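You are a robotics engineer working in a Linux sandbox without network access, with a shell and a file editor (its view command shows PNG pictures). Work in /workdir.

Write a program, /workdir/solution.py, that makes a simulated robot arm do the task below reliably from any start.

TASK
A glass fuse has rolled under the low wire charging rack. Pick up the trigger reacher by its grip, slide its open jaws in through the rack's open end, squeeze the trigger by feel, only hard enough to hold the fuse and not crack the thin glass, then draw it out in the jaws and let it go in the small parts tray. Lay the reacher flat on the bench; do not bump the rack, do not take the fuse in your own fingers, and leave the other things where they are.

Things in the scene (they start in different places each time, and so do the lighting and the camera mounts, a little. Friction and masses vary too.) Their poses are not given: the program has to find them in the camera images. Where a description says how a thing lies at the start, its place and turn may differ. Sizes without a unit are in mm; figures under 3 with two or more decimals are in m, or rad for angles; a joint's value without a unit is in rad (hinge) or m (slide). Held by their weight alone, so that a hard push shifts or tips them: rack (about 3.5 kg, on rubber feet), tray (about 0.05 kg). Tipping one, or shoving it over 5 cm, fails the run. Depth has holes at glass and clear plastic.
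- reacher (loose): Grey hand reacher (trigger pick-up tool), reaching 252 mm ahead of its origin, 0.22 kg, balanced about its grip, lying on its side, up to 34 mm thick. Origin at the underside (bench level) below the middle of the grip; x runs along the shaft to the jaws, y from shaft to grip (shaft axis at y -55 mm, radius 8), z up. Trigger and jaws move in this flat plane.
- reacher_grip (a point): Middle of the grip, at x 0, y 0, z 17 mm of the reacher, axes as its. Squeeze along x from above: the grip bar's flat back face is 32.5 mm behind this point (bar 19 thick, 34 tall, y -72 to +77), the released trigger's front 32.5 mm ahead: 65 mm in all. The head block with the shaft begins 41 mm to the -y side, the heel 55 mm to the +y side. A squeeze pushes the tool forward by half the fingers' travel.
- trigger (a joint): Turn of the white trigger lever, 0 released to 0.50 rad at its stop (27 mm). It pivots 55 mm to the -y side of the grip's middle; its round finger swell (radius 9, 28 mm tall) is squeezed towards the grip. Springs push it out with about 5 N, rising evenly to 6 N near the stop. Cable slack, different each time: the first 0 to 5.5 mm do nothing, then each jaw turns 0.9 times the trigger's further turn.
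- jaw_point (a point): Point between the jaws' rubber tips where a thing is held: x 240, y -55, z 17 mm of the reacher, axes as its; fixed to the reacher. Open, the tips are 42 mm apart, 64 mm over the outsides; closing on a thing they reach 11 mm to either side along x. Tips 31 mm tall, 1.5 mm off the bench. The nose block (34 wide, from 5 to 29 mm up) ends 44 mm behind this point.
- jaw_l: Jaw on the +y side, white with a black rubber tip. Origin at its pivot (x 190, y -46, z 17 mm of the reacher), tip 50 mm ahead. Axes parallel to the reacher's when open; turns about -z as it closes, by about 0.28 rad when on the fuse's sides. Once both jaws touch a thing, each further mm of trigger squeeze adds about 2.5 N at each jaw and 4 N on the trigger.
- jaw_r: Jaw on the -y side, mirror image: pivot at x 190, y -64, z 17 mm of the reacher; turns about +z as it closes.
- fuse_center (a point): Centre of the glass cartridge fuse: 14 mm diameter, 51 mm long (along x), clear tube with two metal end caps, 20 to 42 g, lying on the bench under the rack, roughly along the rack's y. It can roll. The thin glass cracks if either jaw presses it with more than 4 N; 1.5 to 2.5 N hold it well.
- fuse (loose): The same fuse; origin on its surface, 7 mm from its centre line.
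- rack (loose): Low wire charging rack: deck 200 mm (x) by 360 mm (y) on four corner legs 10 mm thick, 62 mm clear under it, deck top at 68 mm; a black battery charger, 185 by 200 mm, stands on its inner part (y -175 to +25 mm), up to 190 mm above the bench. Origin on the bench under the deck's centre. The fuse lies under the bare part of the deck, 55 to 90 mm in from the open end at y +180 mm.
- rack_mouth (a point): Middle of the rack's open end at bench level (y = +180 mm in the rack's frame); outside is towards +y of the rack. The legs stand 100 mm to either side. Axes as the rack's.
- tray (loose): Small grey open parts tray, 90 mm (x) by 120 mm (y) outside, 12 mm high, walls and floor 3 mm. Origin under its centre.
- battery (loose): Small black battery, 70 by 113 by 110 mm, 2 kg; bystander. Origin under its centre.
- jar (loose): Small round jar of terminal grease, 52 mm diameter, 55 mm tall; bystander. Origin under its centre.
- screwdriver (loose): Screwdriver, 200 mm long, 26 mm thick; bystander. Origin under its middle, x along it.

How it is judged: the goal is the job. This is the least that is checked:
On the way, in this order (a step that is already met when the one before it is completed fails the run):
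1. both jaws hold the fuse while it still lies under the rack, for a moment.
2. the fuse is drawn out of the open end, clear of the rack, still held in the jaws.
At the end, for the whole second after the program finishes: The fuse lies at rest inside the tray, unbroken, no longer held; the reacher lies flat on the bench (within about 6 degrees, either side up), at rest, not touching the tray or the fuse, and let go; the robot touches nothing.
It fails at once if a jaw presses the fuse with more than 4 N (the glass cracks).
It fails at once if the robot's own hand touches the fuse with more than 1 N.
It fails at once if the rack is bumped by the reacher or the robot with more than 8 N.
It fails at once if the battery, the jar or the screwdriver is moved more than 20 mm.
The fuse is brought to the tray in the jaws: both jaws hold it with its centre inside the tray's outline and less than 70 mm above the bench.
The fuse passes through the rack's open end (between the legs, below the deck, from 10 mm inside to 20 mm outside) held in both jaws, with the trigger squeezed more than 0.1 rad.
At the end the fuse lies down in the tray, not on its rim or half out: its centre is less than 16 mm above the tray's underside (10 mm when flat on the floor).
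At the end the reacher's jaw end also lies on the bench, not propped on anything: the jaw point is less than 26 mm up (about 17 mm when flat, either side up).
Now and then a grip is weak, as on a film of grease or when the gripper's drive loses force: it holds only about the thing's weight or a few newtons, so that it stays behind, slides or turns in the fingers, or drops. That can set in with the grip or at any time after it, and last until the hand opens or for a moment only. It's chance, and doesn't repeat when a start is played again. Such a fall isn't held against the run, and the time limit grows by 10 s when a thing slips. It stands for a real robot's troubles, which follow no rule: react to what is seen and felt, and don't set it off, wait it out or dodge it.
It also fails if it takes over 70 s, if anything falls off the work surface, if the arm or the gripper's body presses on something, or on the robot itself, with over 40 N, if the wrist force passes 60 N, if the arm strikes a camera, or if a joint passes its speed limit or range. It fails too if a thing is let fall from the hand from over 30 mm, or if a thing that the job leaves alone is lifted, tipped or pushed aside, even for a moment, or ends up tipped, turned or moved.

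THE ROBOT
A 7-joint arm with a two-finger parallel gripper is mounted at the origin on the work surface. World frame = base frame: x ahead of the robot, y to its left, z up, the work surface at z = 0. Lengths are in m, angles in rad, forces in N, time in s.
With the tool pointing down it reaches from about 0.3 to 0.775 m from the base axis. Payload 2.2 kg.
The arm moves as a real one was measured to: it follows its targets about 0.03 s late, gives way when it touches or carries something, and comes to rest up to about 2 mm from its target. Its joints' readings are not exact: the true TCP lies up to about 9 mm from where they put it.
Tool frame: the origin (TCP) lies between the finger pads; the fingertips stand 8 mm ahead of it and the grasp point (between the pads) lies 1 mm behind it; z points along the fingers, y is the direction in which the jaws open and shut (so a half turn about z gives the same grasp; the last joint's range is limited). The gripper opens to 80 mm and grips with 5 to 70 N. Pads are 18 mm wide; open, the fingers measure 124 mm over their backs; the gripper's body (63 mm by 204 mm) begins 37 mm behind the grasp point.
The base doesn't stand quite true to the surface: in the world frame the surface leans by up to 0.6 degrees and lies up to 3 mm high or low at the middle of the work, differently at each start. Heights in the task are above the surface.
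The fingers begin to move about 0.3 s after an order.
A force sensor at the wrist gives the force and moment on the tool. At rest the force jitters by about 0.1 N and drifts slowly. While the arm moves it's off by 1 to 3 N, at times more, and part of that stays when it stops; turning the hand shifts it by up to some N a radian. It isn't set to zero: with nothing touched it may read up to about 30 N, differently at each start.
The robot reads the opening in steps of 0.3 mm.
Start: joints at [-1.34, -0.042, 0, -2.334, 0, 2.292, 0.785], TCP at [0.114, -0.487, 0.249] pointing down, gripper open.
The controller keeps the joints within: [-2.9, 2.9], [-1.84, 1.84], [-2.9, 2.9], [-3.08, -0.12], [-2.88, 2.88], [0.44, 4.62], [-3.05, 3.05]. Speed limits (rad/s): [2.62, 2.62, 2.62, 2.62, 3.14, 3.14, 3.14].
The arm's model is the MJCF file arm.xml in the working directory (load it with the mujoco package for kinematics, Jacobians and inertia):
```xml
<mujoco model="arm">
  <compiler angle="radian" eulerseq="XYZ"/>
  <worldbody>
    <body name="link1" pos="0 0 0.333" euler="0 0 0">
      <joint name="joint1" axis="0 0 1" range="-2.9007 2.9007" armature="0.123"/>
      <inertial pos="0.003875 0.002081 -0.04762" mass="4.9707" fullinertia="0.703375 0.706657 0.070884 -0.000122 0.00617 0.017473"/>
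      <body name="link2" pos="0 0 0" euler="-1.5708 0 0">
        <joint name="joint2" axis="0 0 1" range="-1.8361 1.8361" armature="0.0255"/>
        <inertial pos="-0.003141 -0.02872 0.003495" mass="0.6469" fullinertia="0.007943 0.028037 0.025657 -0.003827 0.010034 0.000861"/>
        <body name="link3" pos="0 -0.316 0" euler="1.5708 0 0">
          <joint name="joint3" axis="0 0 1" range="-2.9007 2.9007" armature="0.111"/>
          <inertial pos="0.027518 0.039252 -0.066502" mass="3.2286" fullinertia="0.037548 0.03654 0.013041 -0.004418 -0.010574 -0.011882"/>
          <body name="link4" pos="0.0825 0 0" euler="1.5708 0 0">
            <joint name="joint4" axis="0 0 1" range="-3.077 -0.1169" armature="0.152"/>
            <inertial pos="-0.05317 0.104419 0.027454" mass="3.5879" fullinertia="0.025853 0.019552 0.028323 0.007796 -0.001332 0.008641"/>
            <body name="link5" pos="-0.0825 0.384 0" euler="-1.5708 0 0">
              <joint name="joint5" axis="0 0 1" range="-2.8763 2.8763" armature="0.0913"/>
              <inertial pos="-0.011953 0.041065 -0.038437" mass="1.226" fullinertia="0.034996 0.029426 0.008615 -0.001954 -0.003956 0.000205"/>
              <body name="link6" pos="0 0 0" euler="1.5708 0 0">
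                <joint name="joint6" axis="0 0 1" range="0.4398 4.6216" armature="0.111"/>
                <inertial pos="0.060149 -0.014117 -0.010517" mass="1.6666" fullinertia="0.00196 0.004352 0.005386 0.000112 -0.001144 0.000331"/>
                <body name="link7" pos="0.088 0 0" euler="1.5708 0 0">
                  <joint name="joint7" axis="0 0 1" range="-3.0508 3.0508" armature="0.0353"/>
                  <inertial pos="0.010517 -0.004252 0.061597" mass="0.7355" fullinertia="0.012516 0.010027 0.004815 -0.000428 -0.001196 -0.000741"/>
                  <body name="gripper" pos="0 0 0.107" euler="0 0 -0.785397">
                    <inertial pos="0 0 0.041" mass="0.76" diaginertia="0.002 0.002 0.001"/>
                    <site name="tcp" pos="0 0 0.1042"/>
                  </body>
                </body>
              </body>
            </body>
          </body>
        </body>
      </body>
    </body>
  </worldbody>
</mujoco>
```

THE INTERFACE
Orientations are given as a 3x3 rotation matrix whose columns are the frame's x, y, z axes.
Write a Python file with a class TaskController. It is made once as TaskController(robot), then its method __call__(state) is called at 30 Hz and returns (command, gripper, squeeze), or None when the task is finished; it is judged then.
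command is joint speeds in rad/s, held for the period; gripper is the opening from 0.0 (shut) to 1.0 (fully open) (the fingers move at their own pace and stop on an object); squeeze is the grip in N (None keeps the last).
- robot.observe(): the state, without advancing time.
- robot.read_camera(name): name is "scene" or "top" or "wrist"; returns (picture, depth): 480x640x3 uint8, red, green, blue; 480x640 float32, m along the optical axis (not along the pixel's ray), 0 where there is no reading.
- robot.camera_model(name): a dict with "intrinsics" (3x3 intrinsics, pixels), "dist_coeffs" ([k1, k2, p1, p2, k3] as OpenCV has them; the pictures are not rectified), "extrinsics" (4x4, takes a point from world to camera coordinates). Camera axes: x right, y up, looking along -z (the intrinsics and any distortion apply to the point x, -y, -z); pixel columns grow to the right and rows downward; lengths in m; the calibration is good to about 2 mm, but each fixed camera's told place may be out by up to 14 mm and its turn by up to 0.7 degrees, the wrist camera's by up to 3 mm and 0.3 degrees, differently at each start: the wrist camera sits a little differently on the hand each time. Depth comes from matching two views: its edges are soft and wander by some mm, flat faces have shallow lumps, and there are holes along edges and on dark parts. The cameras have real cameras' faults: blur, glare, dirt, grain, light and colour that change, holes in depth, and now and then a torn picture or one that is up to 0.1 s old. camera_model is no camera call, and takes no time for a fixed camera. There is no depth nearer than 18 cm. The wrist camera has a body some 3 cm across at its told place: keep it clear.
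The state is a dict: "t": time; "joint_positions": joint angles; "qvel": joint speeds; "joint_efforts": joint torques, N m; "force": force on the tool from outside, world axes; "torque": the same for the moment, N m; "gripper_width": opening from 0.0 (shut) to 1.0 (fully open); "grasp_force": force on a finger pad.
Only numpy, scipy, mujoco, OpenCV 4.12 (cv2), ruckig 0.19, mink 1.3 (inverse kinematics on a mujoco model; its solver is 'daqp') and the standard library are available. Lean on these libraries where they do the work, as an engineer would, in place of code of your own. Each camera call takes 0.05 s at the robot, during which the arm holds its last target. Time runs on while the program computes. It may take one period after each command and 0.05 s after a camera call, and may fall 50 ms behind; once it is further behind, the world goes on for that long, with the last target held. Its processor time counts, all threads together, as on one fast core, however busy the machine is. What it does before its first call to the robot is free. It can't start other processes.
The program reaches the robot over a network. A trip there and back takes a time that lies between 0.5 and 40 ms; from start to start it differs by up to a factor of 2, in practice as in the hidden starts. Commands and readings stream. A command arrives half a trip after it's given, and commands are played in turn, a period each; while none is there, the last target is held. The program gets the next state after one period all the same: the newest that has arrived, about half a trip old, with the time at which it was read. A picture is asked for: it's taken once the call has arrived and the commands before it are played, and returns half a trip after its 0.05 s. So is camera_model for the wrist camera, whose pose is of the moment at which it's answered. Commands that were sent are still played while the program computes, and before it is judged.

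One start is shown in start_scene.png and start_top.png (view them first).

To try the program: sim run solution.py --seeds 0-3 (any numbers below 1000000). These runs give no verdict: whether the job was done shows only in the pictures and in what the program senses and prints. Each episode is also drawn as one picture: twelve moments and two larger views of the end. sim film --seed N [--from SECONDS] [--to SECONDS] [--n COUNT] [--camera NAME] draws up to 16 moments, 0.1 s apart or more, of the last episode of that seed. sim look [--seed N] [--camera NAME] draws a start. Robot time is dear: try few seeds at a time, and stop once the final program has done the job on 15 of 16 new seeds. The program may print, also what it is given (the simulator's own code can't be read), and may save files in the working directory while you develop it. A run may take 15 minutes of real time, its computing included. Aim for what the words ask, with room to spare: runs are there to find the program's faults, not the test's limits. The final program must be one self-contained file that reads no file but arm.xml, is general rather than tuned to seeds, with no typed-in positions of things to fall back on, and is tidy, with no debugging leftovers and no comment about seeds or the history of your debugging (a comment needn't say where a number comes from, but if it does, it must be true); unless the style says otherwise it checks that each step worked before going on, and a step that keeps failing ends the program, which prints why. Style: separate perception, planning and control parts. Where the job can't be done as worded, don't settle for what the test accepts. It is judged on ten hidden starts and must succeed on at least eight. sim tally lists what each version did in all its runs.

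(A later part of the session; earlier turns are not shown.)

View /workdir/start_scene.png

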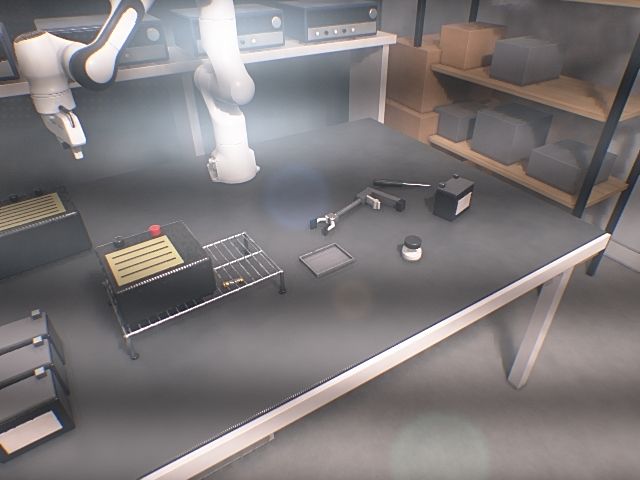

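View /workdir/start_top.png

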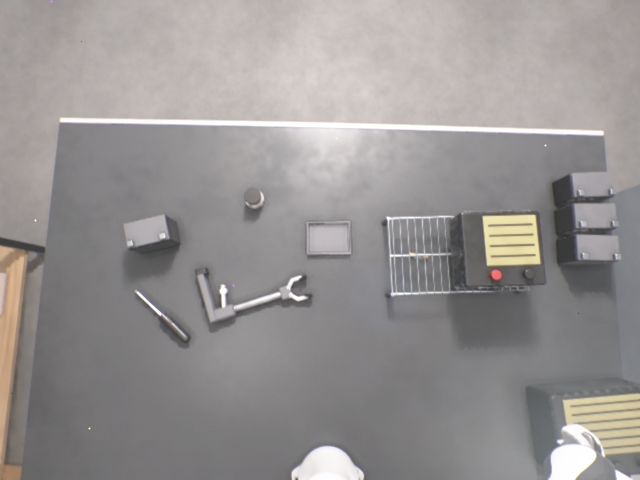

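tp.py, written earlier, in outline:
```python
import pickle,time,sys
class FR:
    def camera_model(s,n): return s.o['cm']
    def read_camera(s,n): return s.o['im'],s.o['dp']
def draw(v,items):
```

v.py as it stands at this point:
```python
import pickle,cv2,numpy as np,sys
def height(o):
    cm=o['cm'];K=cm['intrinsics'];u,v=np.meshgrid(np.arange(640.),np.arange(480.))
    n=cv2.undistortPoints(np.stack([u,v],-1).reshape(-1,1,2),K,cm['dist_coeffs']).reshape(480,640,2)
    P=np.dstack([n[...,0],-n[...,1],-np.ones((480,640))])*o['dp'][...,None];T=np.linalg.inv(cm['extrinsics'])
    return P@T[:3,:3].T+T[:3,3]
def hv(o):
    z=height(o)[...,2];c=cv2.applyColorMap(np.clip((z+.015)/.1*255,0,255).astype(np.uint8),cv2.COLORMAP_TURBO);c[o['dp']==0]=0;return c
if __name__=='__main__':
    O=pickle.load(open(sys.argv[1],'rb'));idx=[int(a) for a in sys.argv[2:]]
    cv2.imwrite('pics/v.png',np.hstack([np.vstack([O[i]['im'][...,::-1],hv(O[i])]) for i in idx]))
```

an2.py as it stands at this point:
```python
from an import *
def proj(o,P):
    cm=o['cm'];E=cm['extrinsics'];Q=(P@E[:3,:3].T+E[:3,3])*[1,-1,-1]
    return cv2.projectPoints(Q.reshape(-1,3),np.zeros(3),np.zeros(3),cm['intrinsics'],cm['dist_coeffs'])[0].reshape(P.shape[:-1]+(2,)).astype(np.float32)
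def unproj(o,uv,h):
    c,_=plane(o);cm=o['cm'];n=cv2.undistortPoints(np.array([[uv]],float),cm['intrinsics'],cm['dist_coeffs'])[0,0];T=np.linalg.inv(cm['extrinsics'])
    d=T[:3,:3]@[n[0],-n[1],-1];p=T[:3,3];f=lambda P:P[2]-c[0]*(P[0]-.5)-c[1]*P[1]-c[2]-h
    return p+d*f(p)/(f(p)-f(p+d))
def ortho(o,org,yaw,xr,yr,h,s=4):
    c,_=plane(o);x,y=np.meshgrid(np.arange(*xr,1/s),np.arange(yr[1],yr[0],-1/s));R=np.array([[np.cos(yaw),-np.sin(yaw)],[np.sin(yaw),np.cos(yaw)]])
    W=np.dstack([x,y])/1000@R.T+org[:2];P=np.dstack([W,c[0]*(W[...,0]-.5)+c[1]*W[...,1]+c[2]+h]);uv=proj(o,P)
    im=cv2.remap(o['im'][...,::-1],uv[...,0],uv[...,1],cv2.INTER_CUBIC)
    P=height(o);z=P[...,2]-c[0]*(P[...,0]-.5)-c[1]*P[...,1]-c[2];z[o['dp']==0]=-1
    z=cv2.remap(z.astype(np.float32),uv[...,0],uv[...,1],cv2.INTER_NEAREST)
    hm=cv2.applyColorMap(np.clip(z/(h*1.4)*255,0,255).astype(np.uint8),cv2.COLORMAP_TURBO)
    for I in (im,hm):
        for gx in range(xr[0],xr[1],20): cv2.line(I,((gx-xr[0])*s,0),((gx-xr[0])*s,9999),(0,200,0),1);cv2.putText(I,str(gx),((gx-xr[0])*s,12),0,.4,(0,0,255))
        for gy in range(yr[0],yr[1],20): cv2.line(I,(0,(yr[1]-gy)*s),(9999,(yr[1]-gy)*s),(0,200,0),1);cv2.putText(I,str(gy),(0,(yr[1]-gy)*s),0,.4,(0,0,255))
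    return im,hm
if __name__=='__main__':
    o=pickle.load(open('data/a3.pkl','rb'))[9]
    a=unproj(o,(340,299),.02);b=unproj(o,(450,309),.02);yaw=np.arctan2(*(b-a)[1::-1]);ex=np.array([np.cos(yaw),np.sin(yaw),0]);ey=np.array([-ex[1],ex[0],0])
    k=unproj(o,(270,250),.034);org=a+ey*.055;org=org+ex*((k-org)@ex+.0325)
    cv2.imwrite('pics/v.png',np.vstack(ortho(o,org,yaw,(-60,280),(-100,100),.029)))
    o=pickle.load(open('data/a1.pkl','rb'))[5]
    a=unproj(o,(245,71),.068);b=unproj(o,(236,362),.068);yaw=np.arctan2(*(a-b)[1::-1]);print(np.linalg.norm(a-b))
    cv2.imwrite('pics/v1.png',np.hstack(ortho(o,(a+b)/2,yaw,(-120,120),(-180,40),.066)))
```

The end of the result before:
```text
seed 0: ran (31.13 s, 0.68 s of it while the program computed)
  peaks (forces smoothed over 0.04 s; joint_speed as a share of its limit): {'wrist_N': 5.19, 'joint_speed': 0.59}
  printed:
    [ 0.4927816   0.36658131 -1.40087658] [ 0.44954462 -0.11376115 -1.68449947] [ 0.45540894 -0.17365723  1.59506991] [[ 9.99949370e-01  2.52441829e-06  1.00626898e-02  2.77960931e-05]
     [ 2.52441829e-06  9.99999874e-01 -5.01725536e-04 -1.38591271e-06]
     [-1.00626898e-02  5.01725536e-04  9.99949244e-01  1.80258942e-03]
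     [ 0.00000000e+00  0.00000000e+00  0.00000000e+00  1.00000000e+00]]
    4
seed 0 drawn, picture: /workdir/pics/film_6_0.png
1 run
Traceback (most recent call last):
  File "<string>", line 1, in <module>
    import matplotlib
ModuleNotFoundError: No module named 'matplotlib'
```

```bash
cd /workdir; cat > pl.py <<'E'
import pickle,sys,cv2,numpy as np
from scipy.spatial.transform import Rotation as Rot
def plot(L,t0=0,t1=1e9,out='pics/v.png'):
    L=[l for l in L if t0<=l['t']<=t1];t=np.array([l['t'] for l in L]);g=lambda k:np.array([l[k] for l in L])
    T=g('T');Tc=g('Tc');tq=np.einsum('nji,nj->ni',T[:,:3,:3],g('torque'));F=g('force')
    rows=[('width/cmd mm',np.c_[g('gripper_width')*80,g('op')*1000]),('grasp',g('grasp_force')[:,None]),('force',F-F[0]),('torque tool',tq-tq[0]),('z mm',np.minimum(np.c_[T[:,2,3],Tc[:,2,3]]*1000,100)),
      ('rot err deg',np.clip(np.degrees(Rot.from_matrix(T[:,:3,:3]@Tc[:,:3,:3].transpose(0,2,1)).as_rotvec()),-.5,.5))]
    W,H=1800,230;ims=[]
    for n,Y in rows:
        im=np.full((H,W,3),255,np.uint8);lo,hi=Y.min()-1e-6,Y.max()+1e-6;X=60+(t-t[0])/(t[-1]-t[0])*(W-70)
        for v in np.linspace(lo,hi,6):
            y=int(H-12-(v-lo)/(hi-lo)*(H-30));cv2.line(im,(60,y),(W,y),(225,)*3);cv2.putText(im,f'{v:.2f}',(0,y+4),0,.42,(0,0,0))
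        for i in range(len(L)):
            if i==0 or L[i]['tag']!=L[i-1]['tag']: cv2.line(im,(int(X[i]),0),(int(X[i]),H),(200,200,0));cv2.putText(im,f"{L[i]['tag']} {t[i]:.1f}",(int(X[i]),H-2-12*(i%3)),0,.38,(90,90,0))
        for k,c in zip(range(Y.shape[1]),[(0,0,255),(0,160,0),(255,0,0)]): cv2.polylines(im,[np.c_[X,H-12-(Y[:,k]-lo)/(hi-lo)*(H-30)].astype(np.int32)],False,c,1,cv2.LINE_AA)
        cv2.putText(im,n,(70,14),0,.5,(0,0,0));ims.append(im)
    cv2.imwrite(out,np.vstack(ims))
def sheet(P,out='pics/v1.png',cols=3):
    ims=[]
    for p in P:
        im=p['im'][...,::-1].copy();cv2.putText(im,p['tag'],(5,20),0,.7,(0,0,255),2);ims.append(im)
    while len(ims)%cols: ims.append(ims[0]*0)
    cv2.imwrite(out,np.vstack([np.hstack(ims[i:i+cols]) for i in range(0,len(ims),cols)]))
if __name__=='__main__':
    L,P=pickle.load(open(sys.argv[1],'rb'))[:2];plot(L,*map(float,sys.argv[2:]));sheet([p for p in P if p['name']=='wrist'][:12])
E
python pl.py data/e4.pkl 8
```

View /workdir/pics/v.png

View /workdir/pics/v1.png

View /workdir/pics/film_6_0.png

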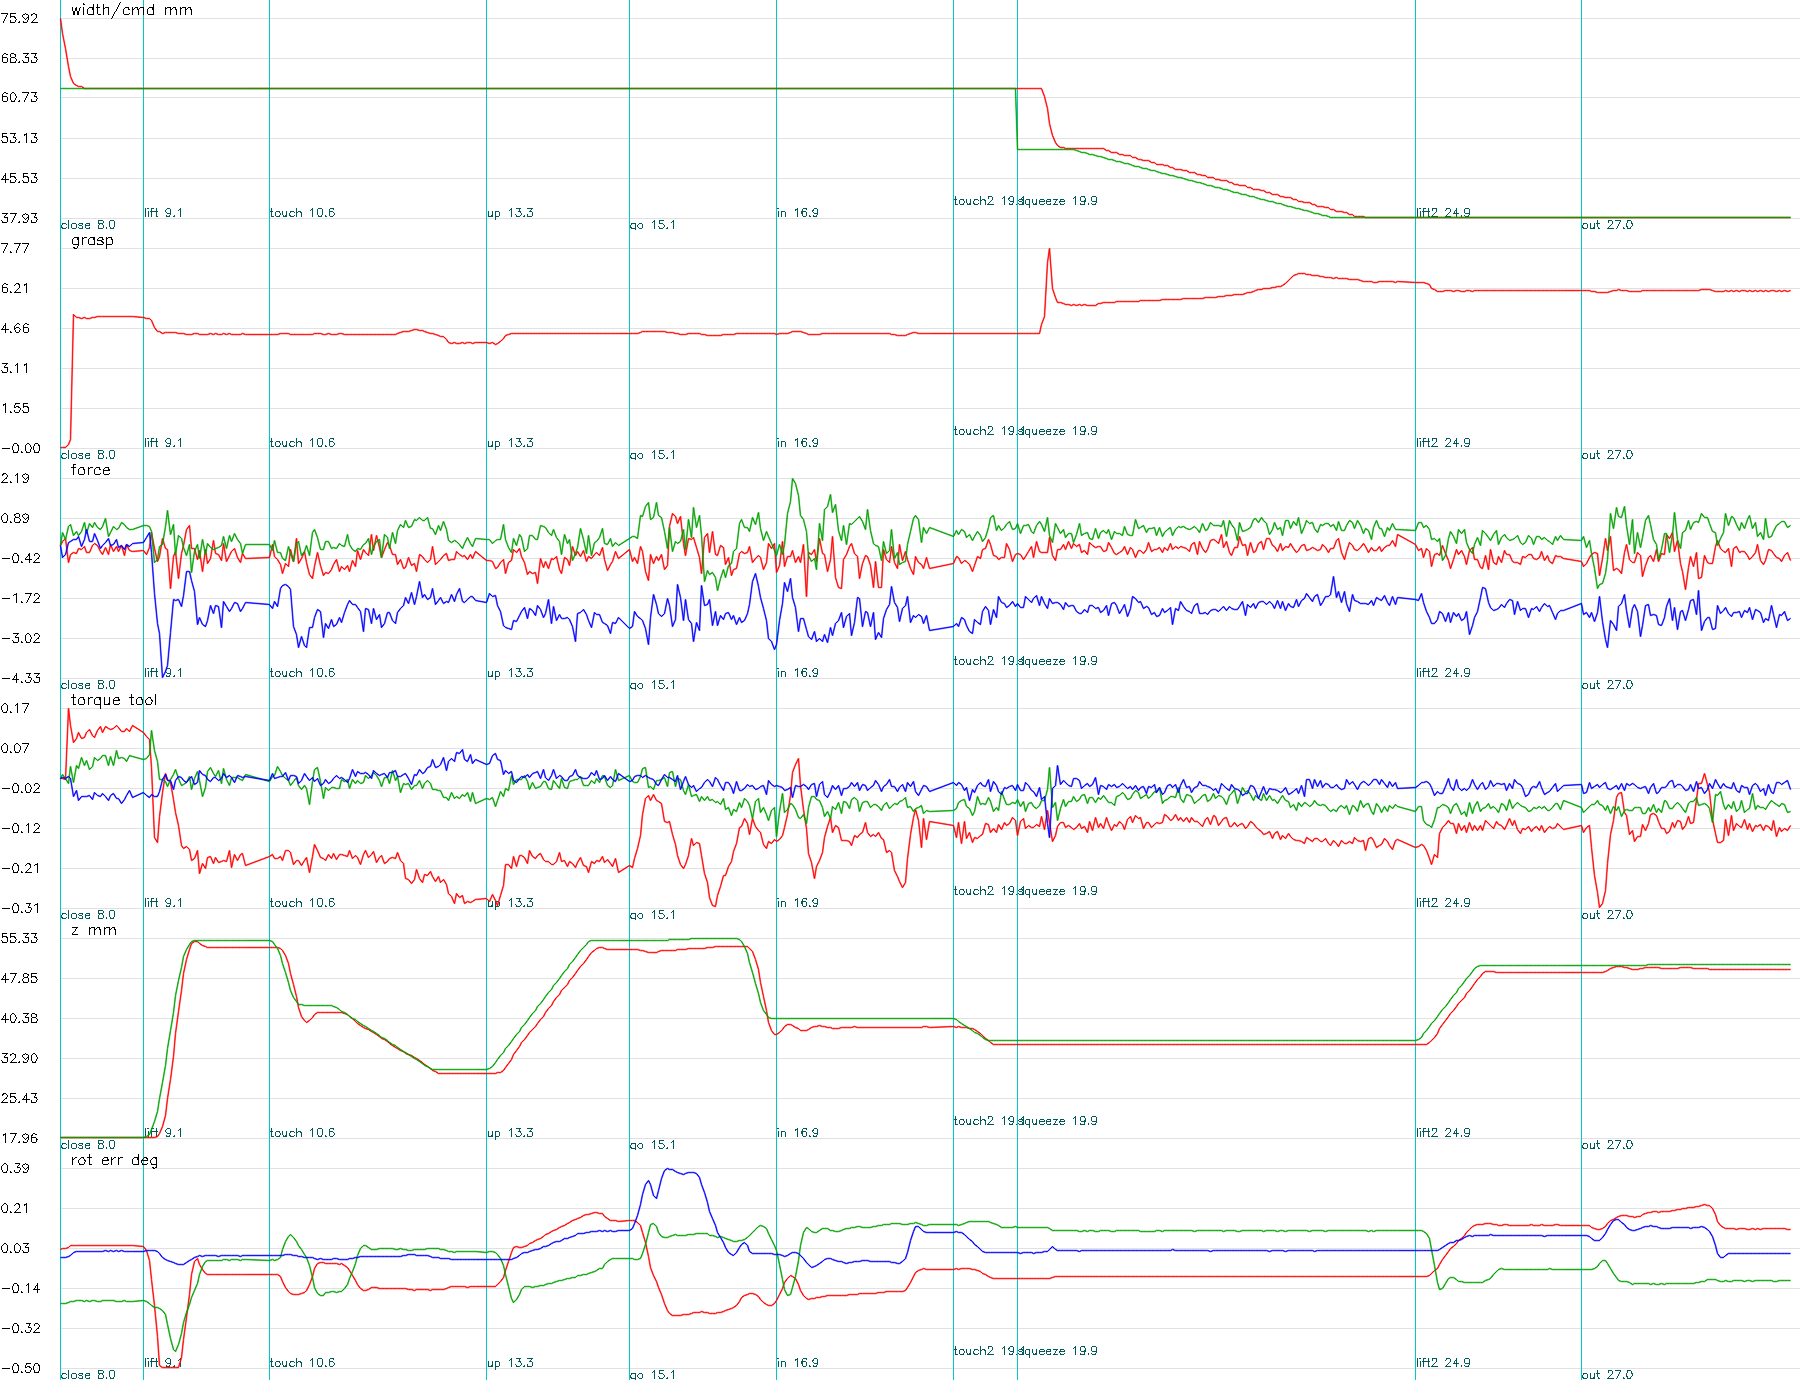

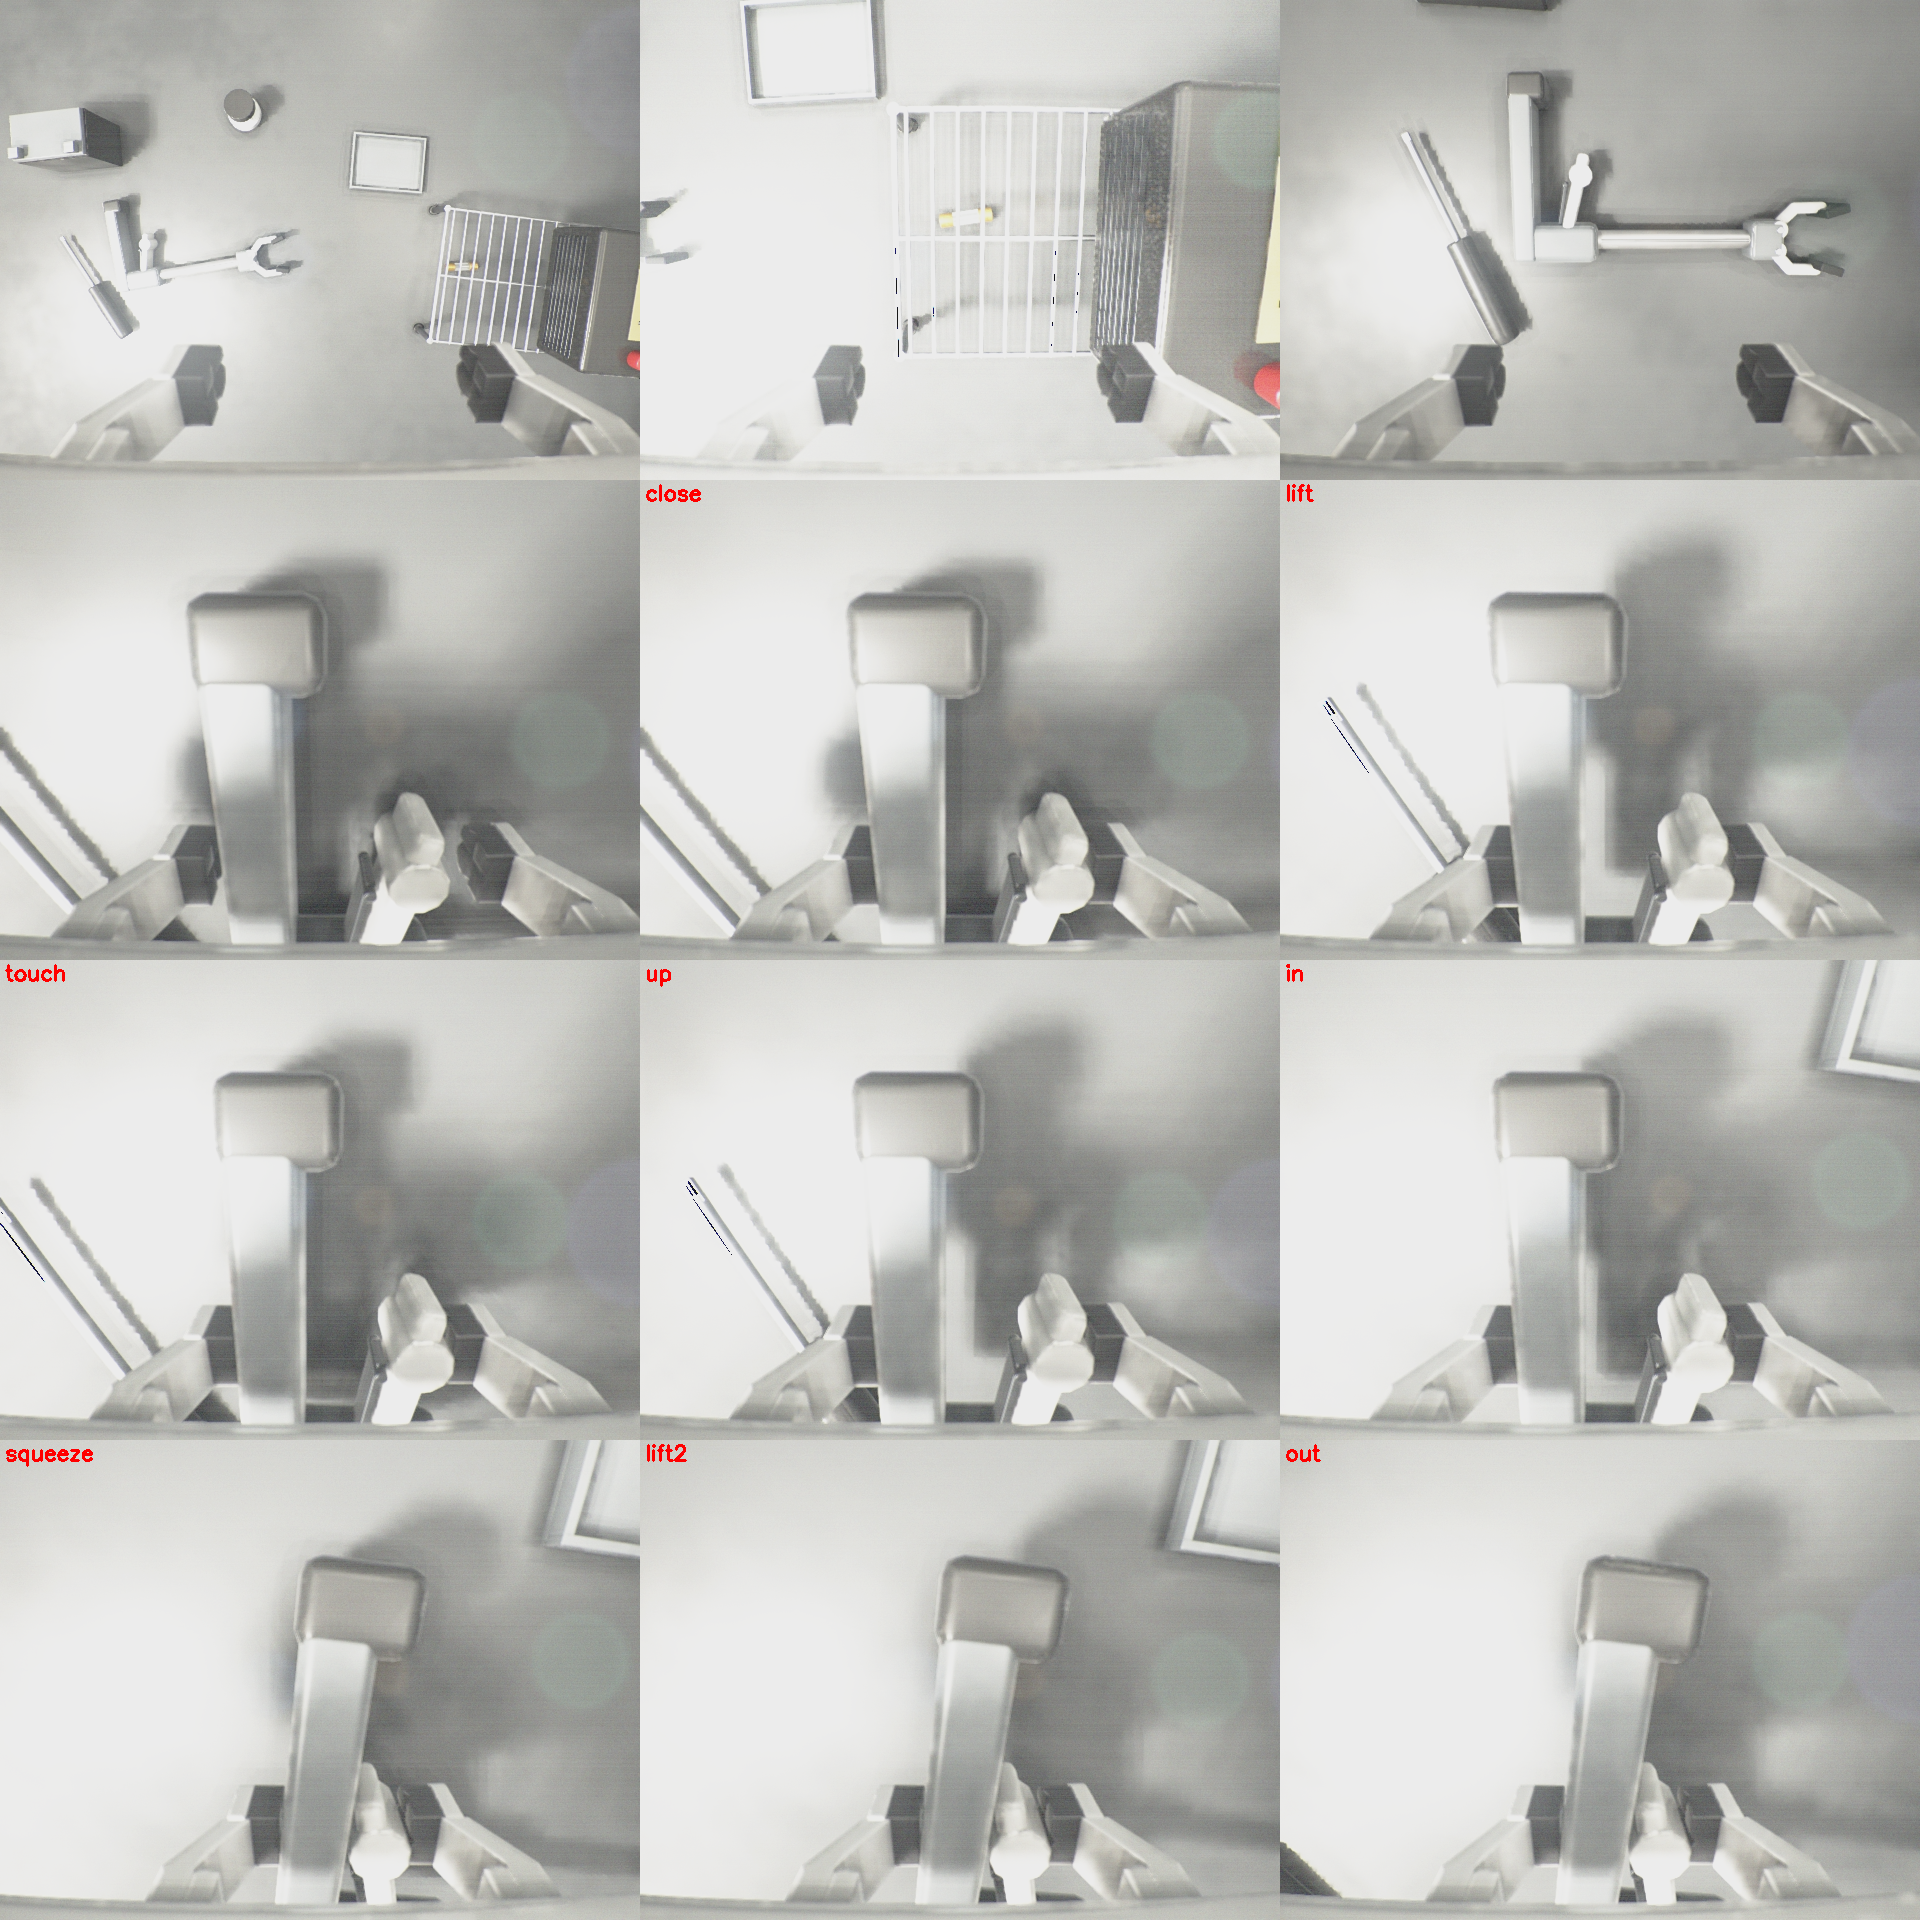

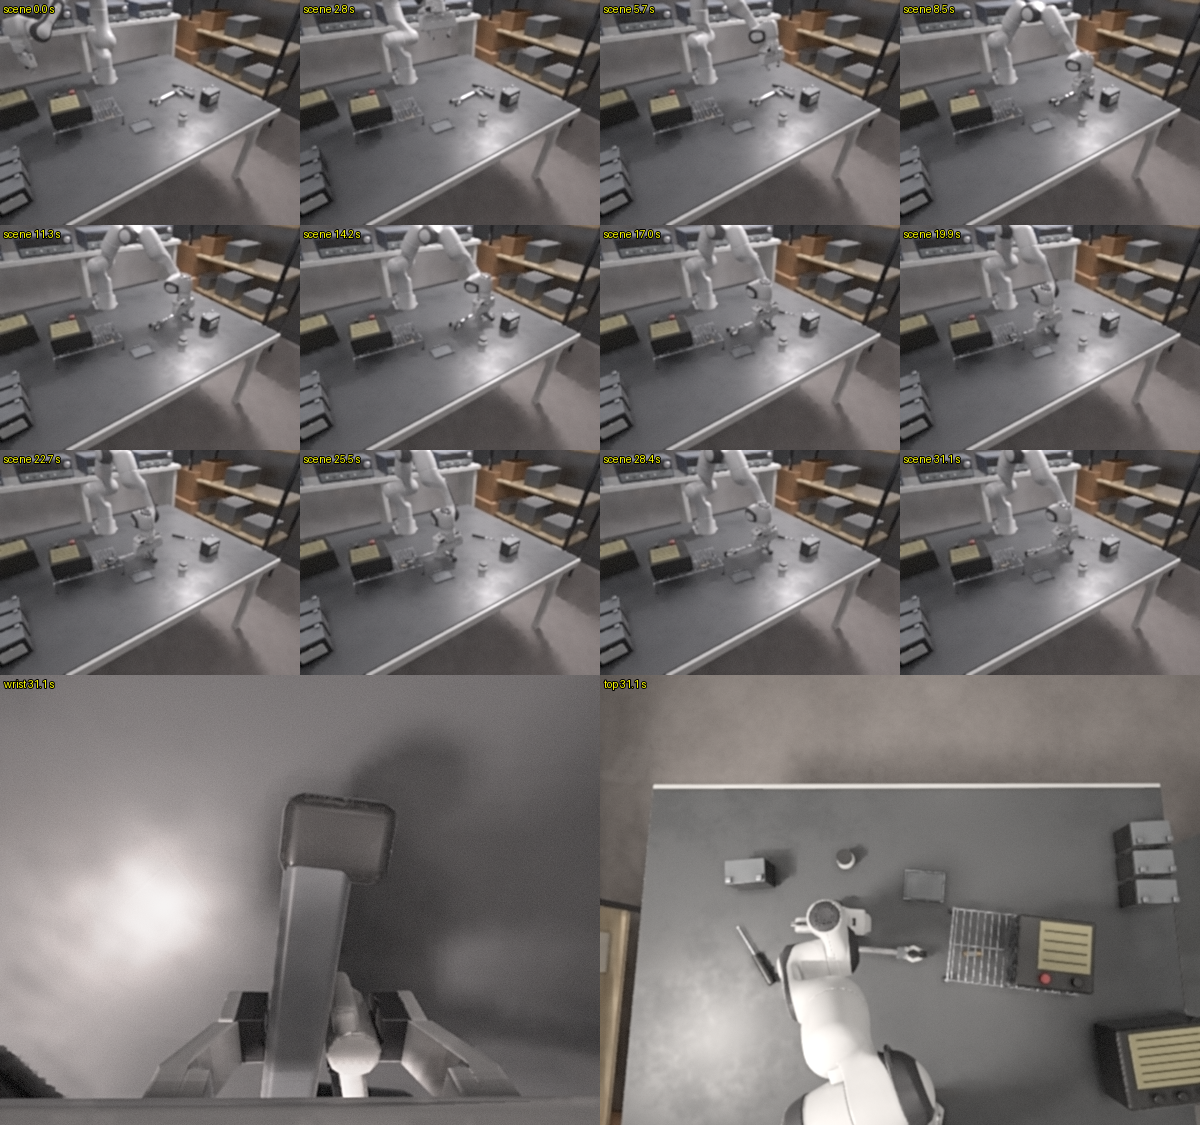

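```bash
cd /workdir; cat > tr.py <<'E'
from tp import *
from scipy.optimize import fsolve
L,P=pickle.load(open(sys.argv[1],'rb'))[:2];W=[p for p in P if p['name']=='wrist'];r=FR();r.o=W[0];cam=Camera(r,'wrist')
mount=np.linalg.inv(L[0]['Tc']);mount=np.array([[-0.0002,0.9375,0.3481,0.0762],[1.,0.0002,0.0001,-0.0058],[0.,0.3481,-0.9375,-0.085],[0,0,0,1]])
DOWN=np.array([[0,1,0],[1,0,0],[0,0,-1.]])
H=transform(DOWN,[0,.001,.021]);C=np.linalg.inv(H@mount)
g=Grid([-.05,-.025],np.array([.05,.095]),.00025);xy=g.centres();out=[]
for p in W[3:]:
    at=cam.pixels(apply(C,np.dstack([xy,np.full(xy.shape[:2],.034)])));im=cv2.remap(p['im'],at,None,cv2.INTER_LINEAR)
    G=cv2.GaussianBlur(im.astype(np.float32).mean(2),(0,0),1.5);gx=cv2.Sobel(G,-1,1,0)
    best=[]
    for a in np.radians(np.arange(-12,4,.1)):
        q=from_frame([-.02,.0,a],np.dstack(np.meshgrid(np.arange(-.018,.022,.00025),np.arange(.012,.056,.001))).reshape(-1,2))
        pr=g.sample(gx,q).reshape(44,-1).mean(0);best.append(((pr**2).sum(),np.degrees(a)))
    print(p['tag'],max(best))
    im=im[::-1,:,::-1].copy()
    for x in range(0,400,40): im[:,x]=(0,200,0)
    for x in range(20,480,40): im[x]=(0,200,0)
    out.append(im)
out+= [out[0]*0]*(10-len(out))
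cv2.imwrite('pics/v.png',np.vstack([np.hstack(out[:5]),np.hstack(out[5:10])]))
def model(w):
    piv=np.array([10.,-55]);s0=np.array([23.5,0])
    def f(v):
        d,psi=v;s=from_frame([*piv,d],s0-piv);c=from_frame([-w/2,9,psi],s-[-32.5,9])
        return c[0]+9-w/2,c[1]+9*(d+psi)
    d,psi=fsolve(f,[.1,0]);return d,np.degrees(psi),from_frame([-w/2,9,psi],np.array([240+32.5,-55-9]))
for w in (65,62.5,55,50,46,42,38): print(w,model(w))
E
python tr.py data/e4.pkl
```

View /workdir/pics/v.png

```text
 (np.float32(60127.87), np.float64(-4.263256414560602e-14))
close (np.float32(108505.42), np.float64(-0.9000000000000394))
lift (np.float32(24790.438), np.float64(-4.263256414560602e-14))
touch (np.float32(72588.984), np.float64(-1.000000000000039))
up (np.float32(25004.176), np.float64(-1.300000000000038))
in (np.float32(26887.342), np.float64(-4.263256414560602e-14))
squeeze (np.float32(41113.82), np.float64(-6.40000000000002))
lift2 (np.float32(31708.145), np.float64(-6.700000000000019))
out (np.float32(34880.137), np.float64(-6.700000000000019))
65 (np.float64(-3.636969119036201e-17), np.float64(9.08596031570424e-16), array([240., -55.]))
62.5 (np.float64(0.042887253713458556), np.float64(-0.8372079034158106), array([240.2858, -58.9748]))
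55 (np.float64(0.17035003821656938), np.float64(-3.137599336462768), array([241.0885, -69.8191]))
50 (np.float64(0.25483122583855716), np.float64(-4.459403363005689), array([241.6989, -75.9939]))
46 (np.float64(0.32251911125640537), np.float64(-5.359004459908813), array([242.3316, -80.1707]))
42 (np.float64(0.39066837971547547), np.float64(-6.076773520095404), array([243.1937, -83.4875]))
38 (np.float64(0.45977159570647747), np.float64(-6.551458184423514), array([244.4184, -85.6731]))
/workdir/tr.py:27: RuntimeWarning: The iteration is not making good progress, as measured by the 
 improvement from the last ten iterations.
  d,psi=fsolve(f,[.1,0]);return d,np.degrees(psi),from_frame([-w/2,9,psi],np.array([240+32.5,-55-9]))
```

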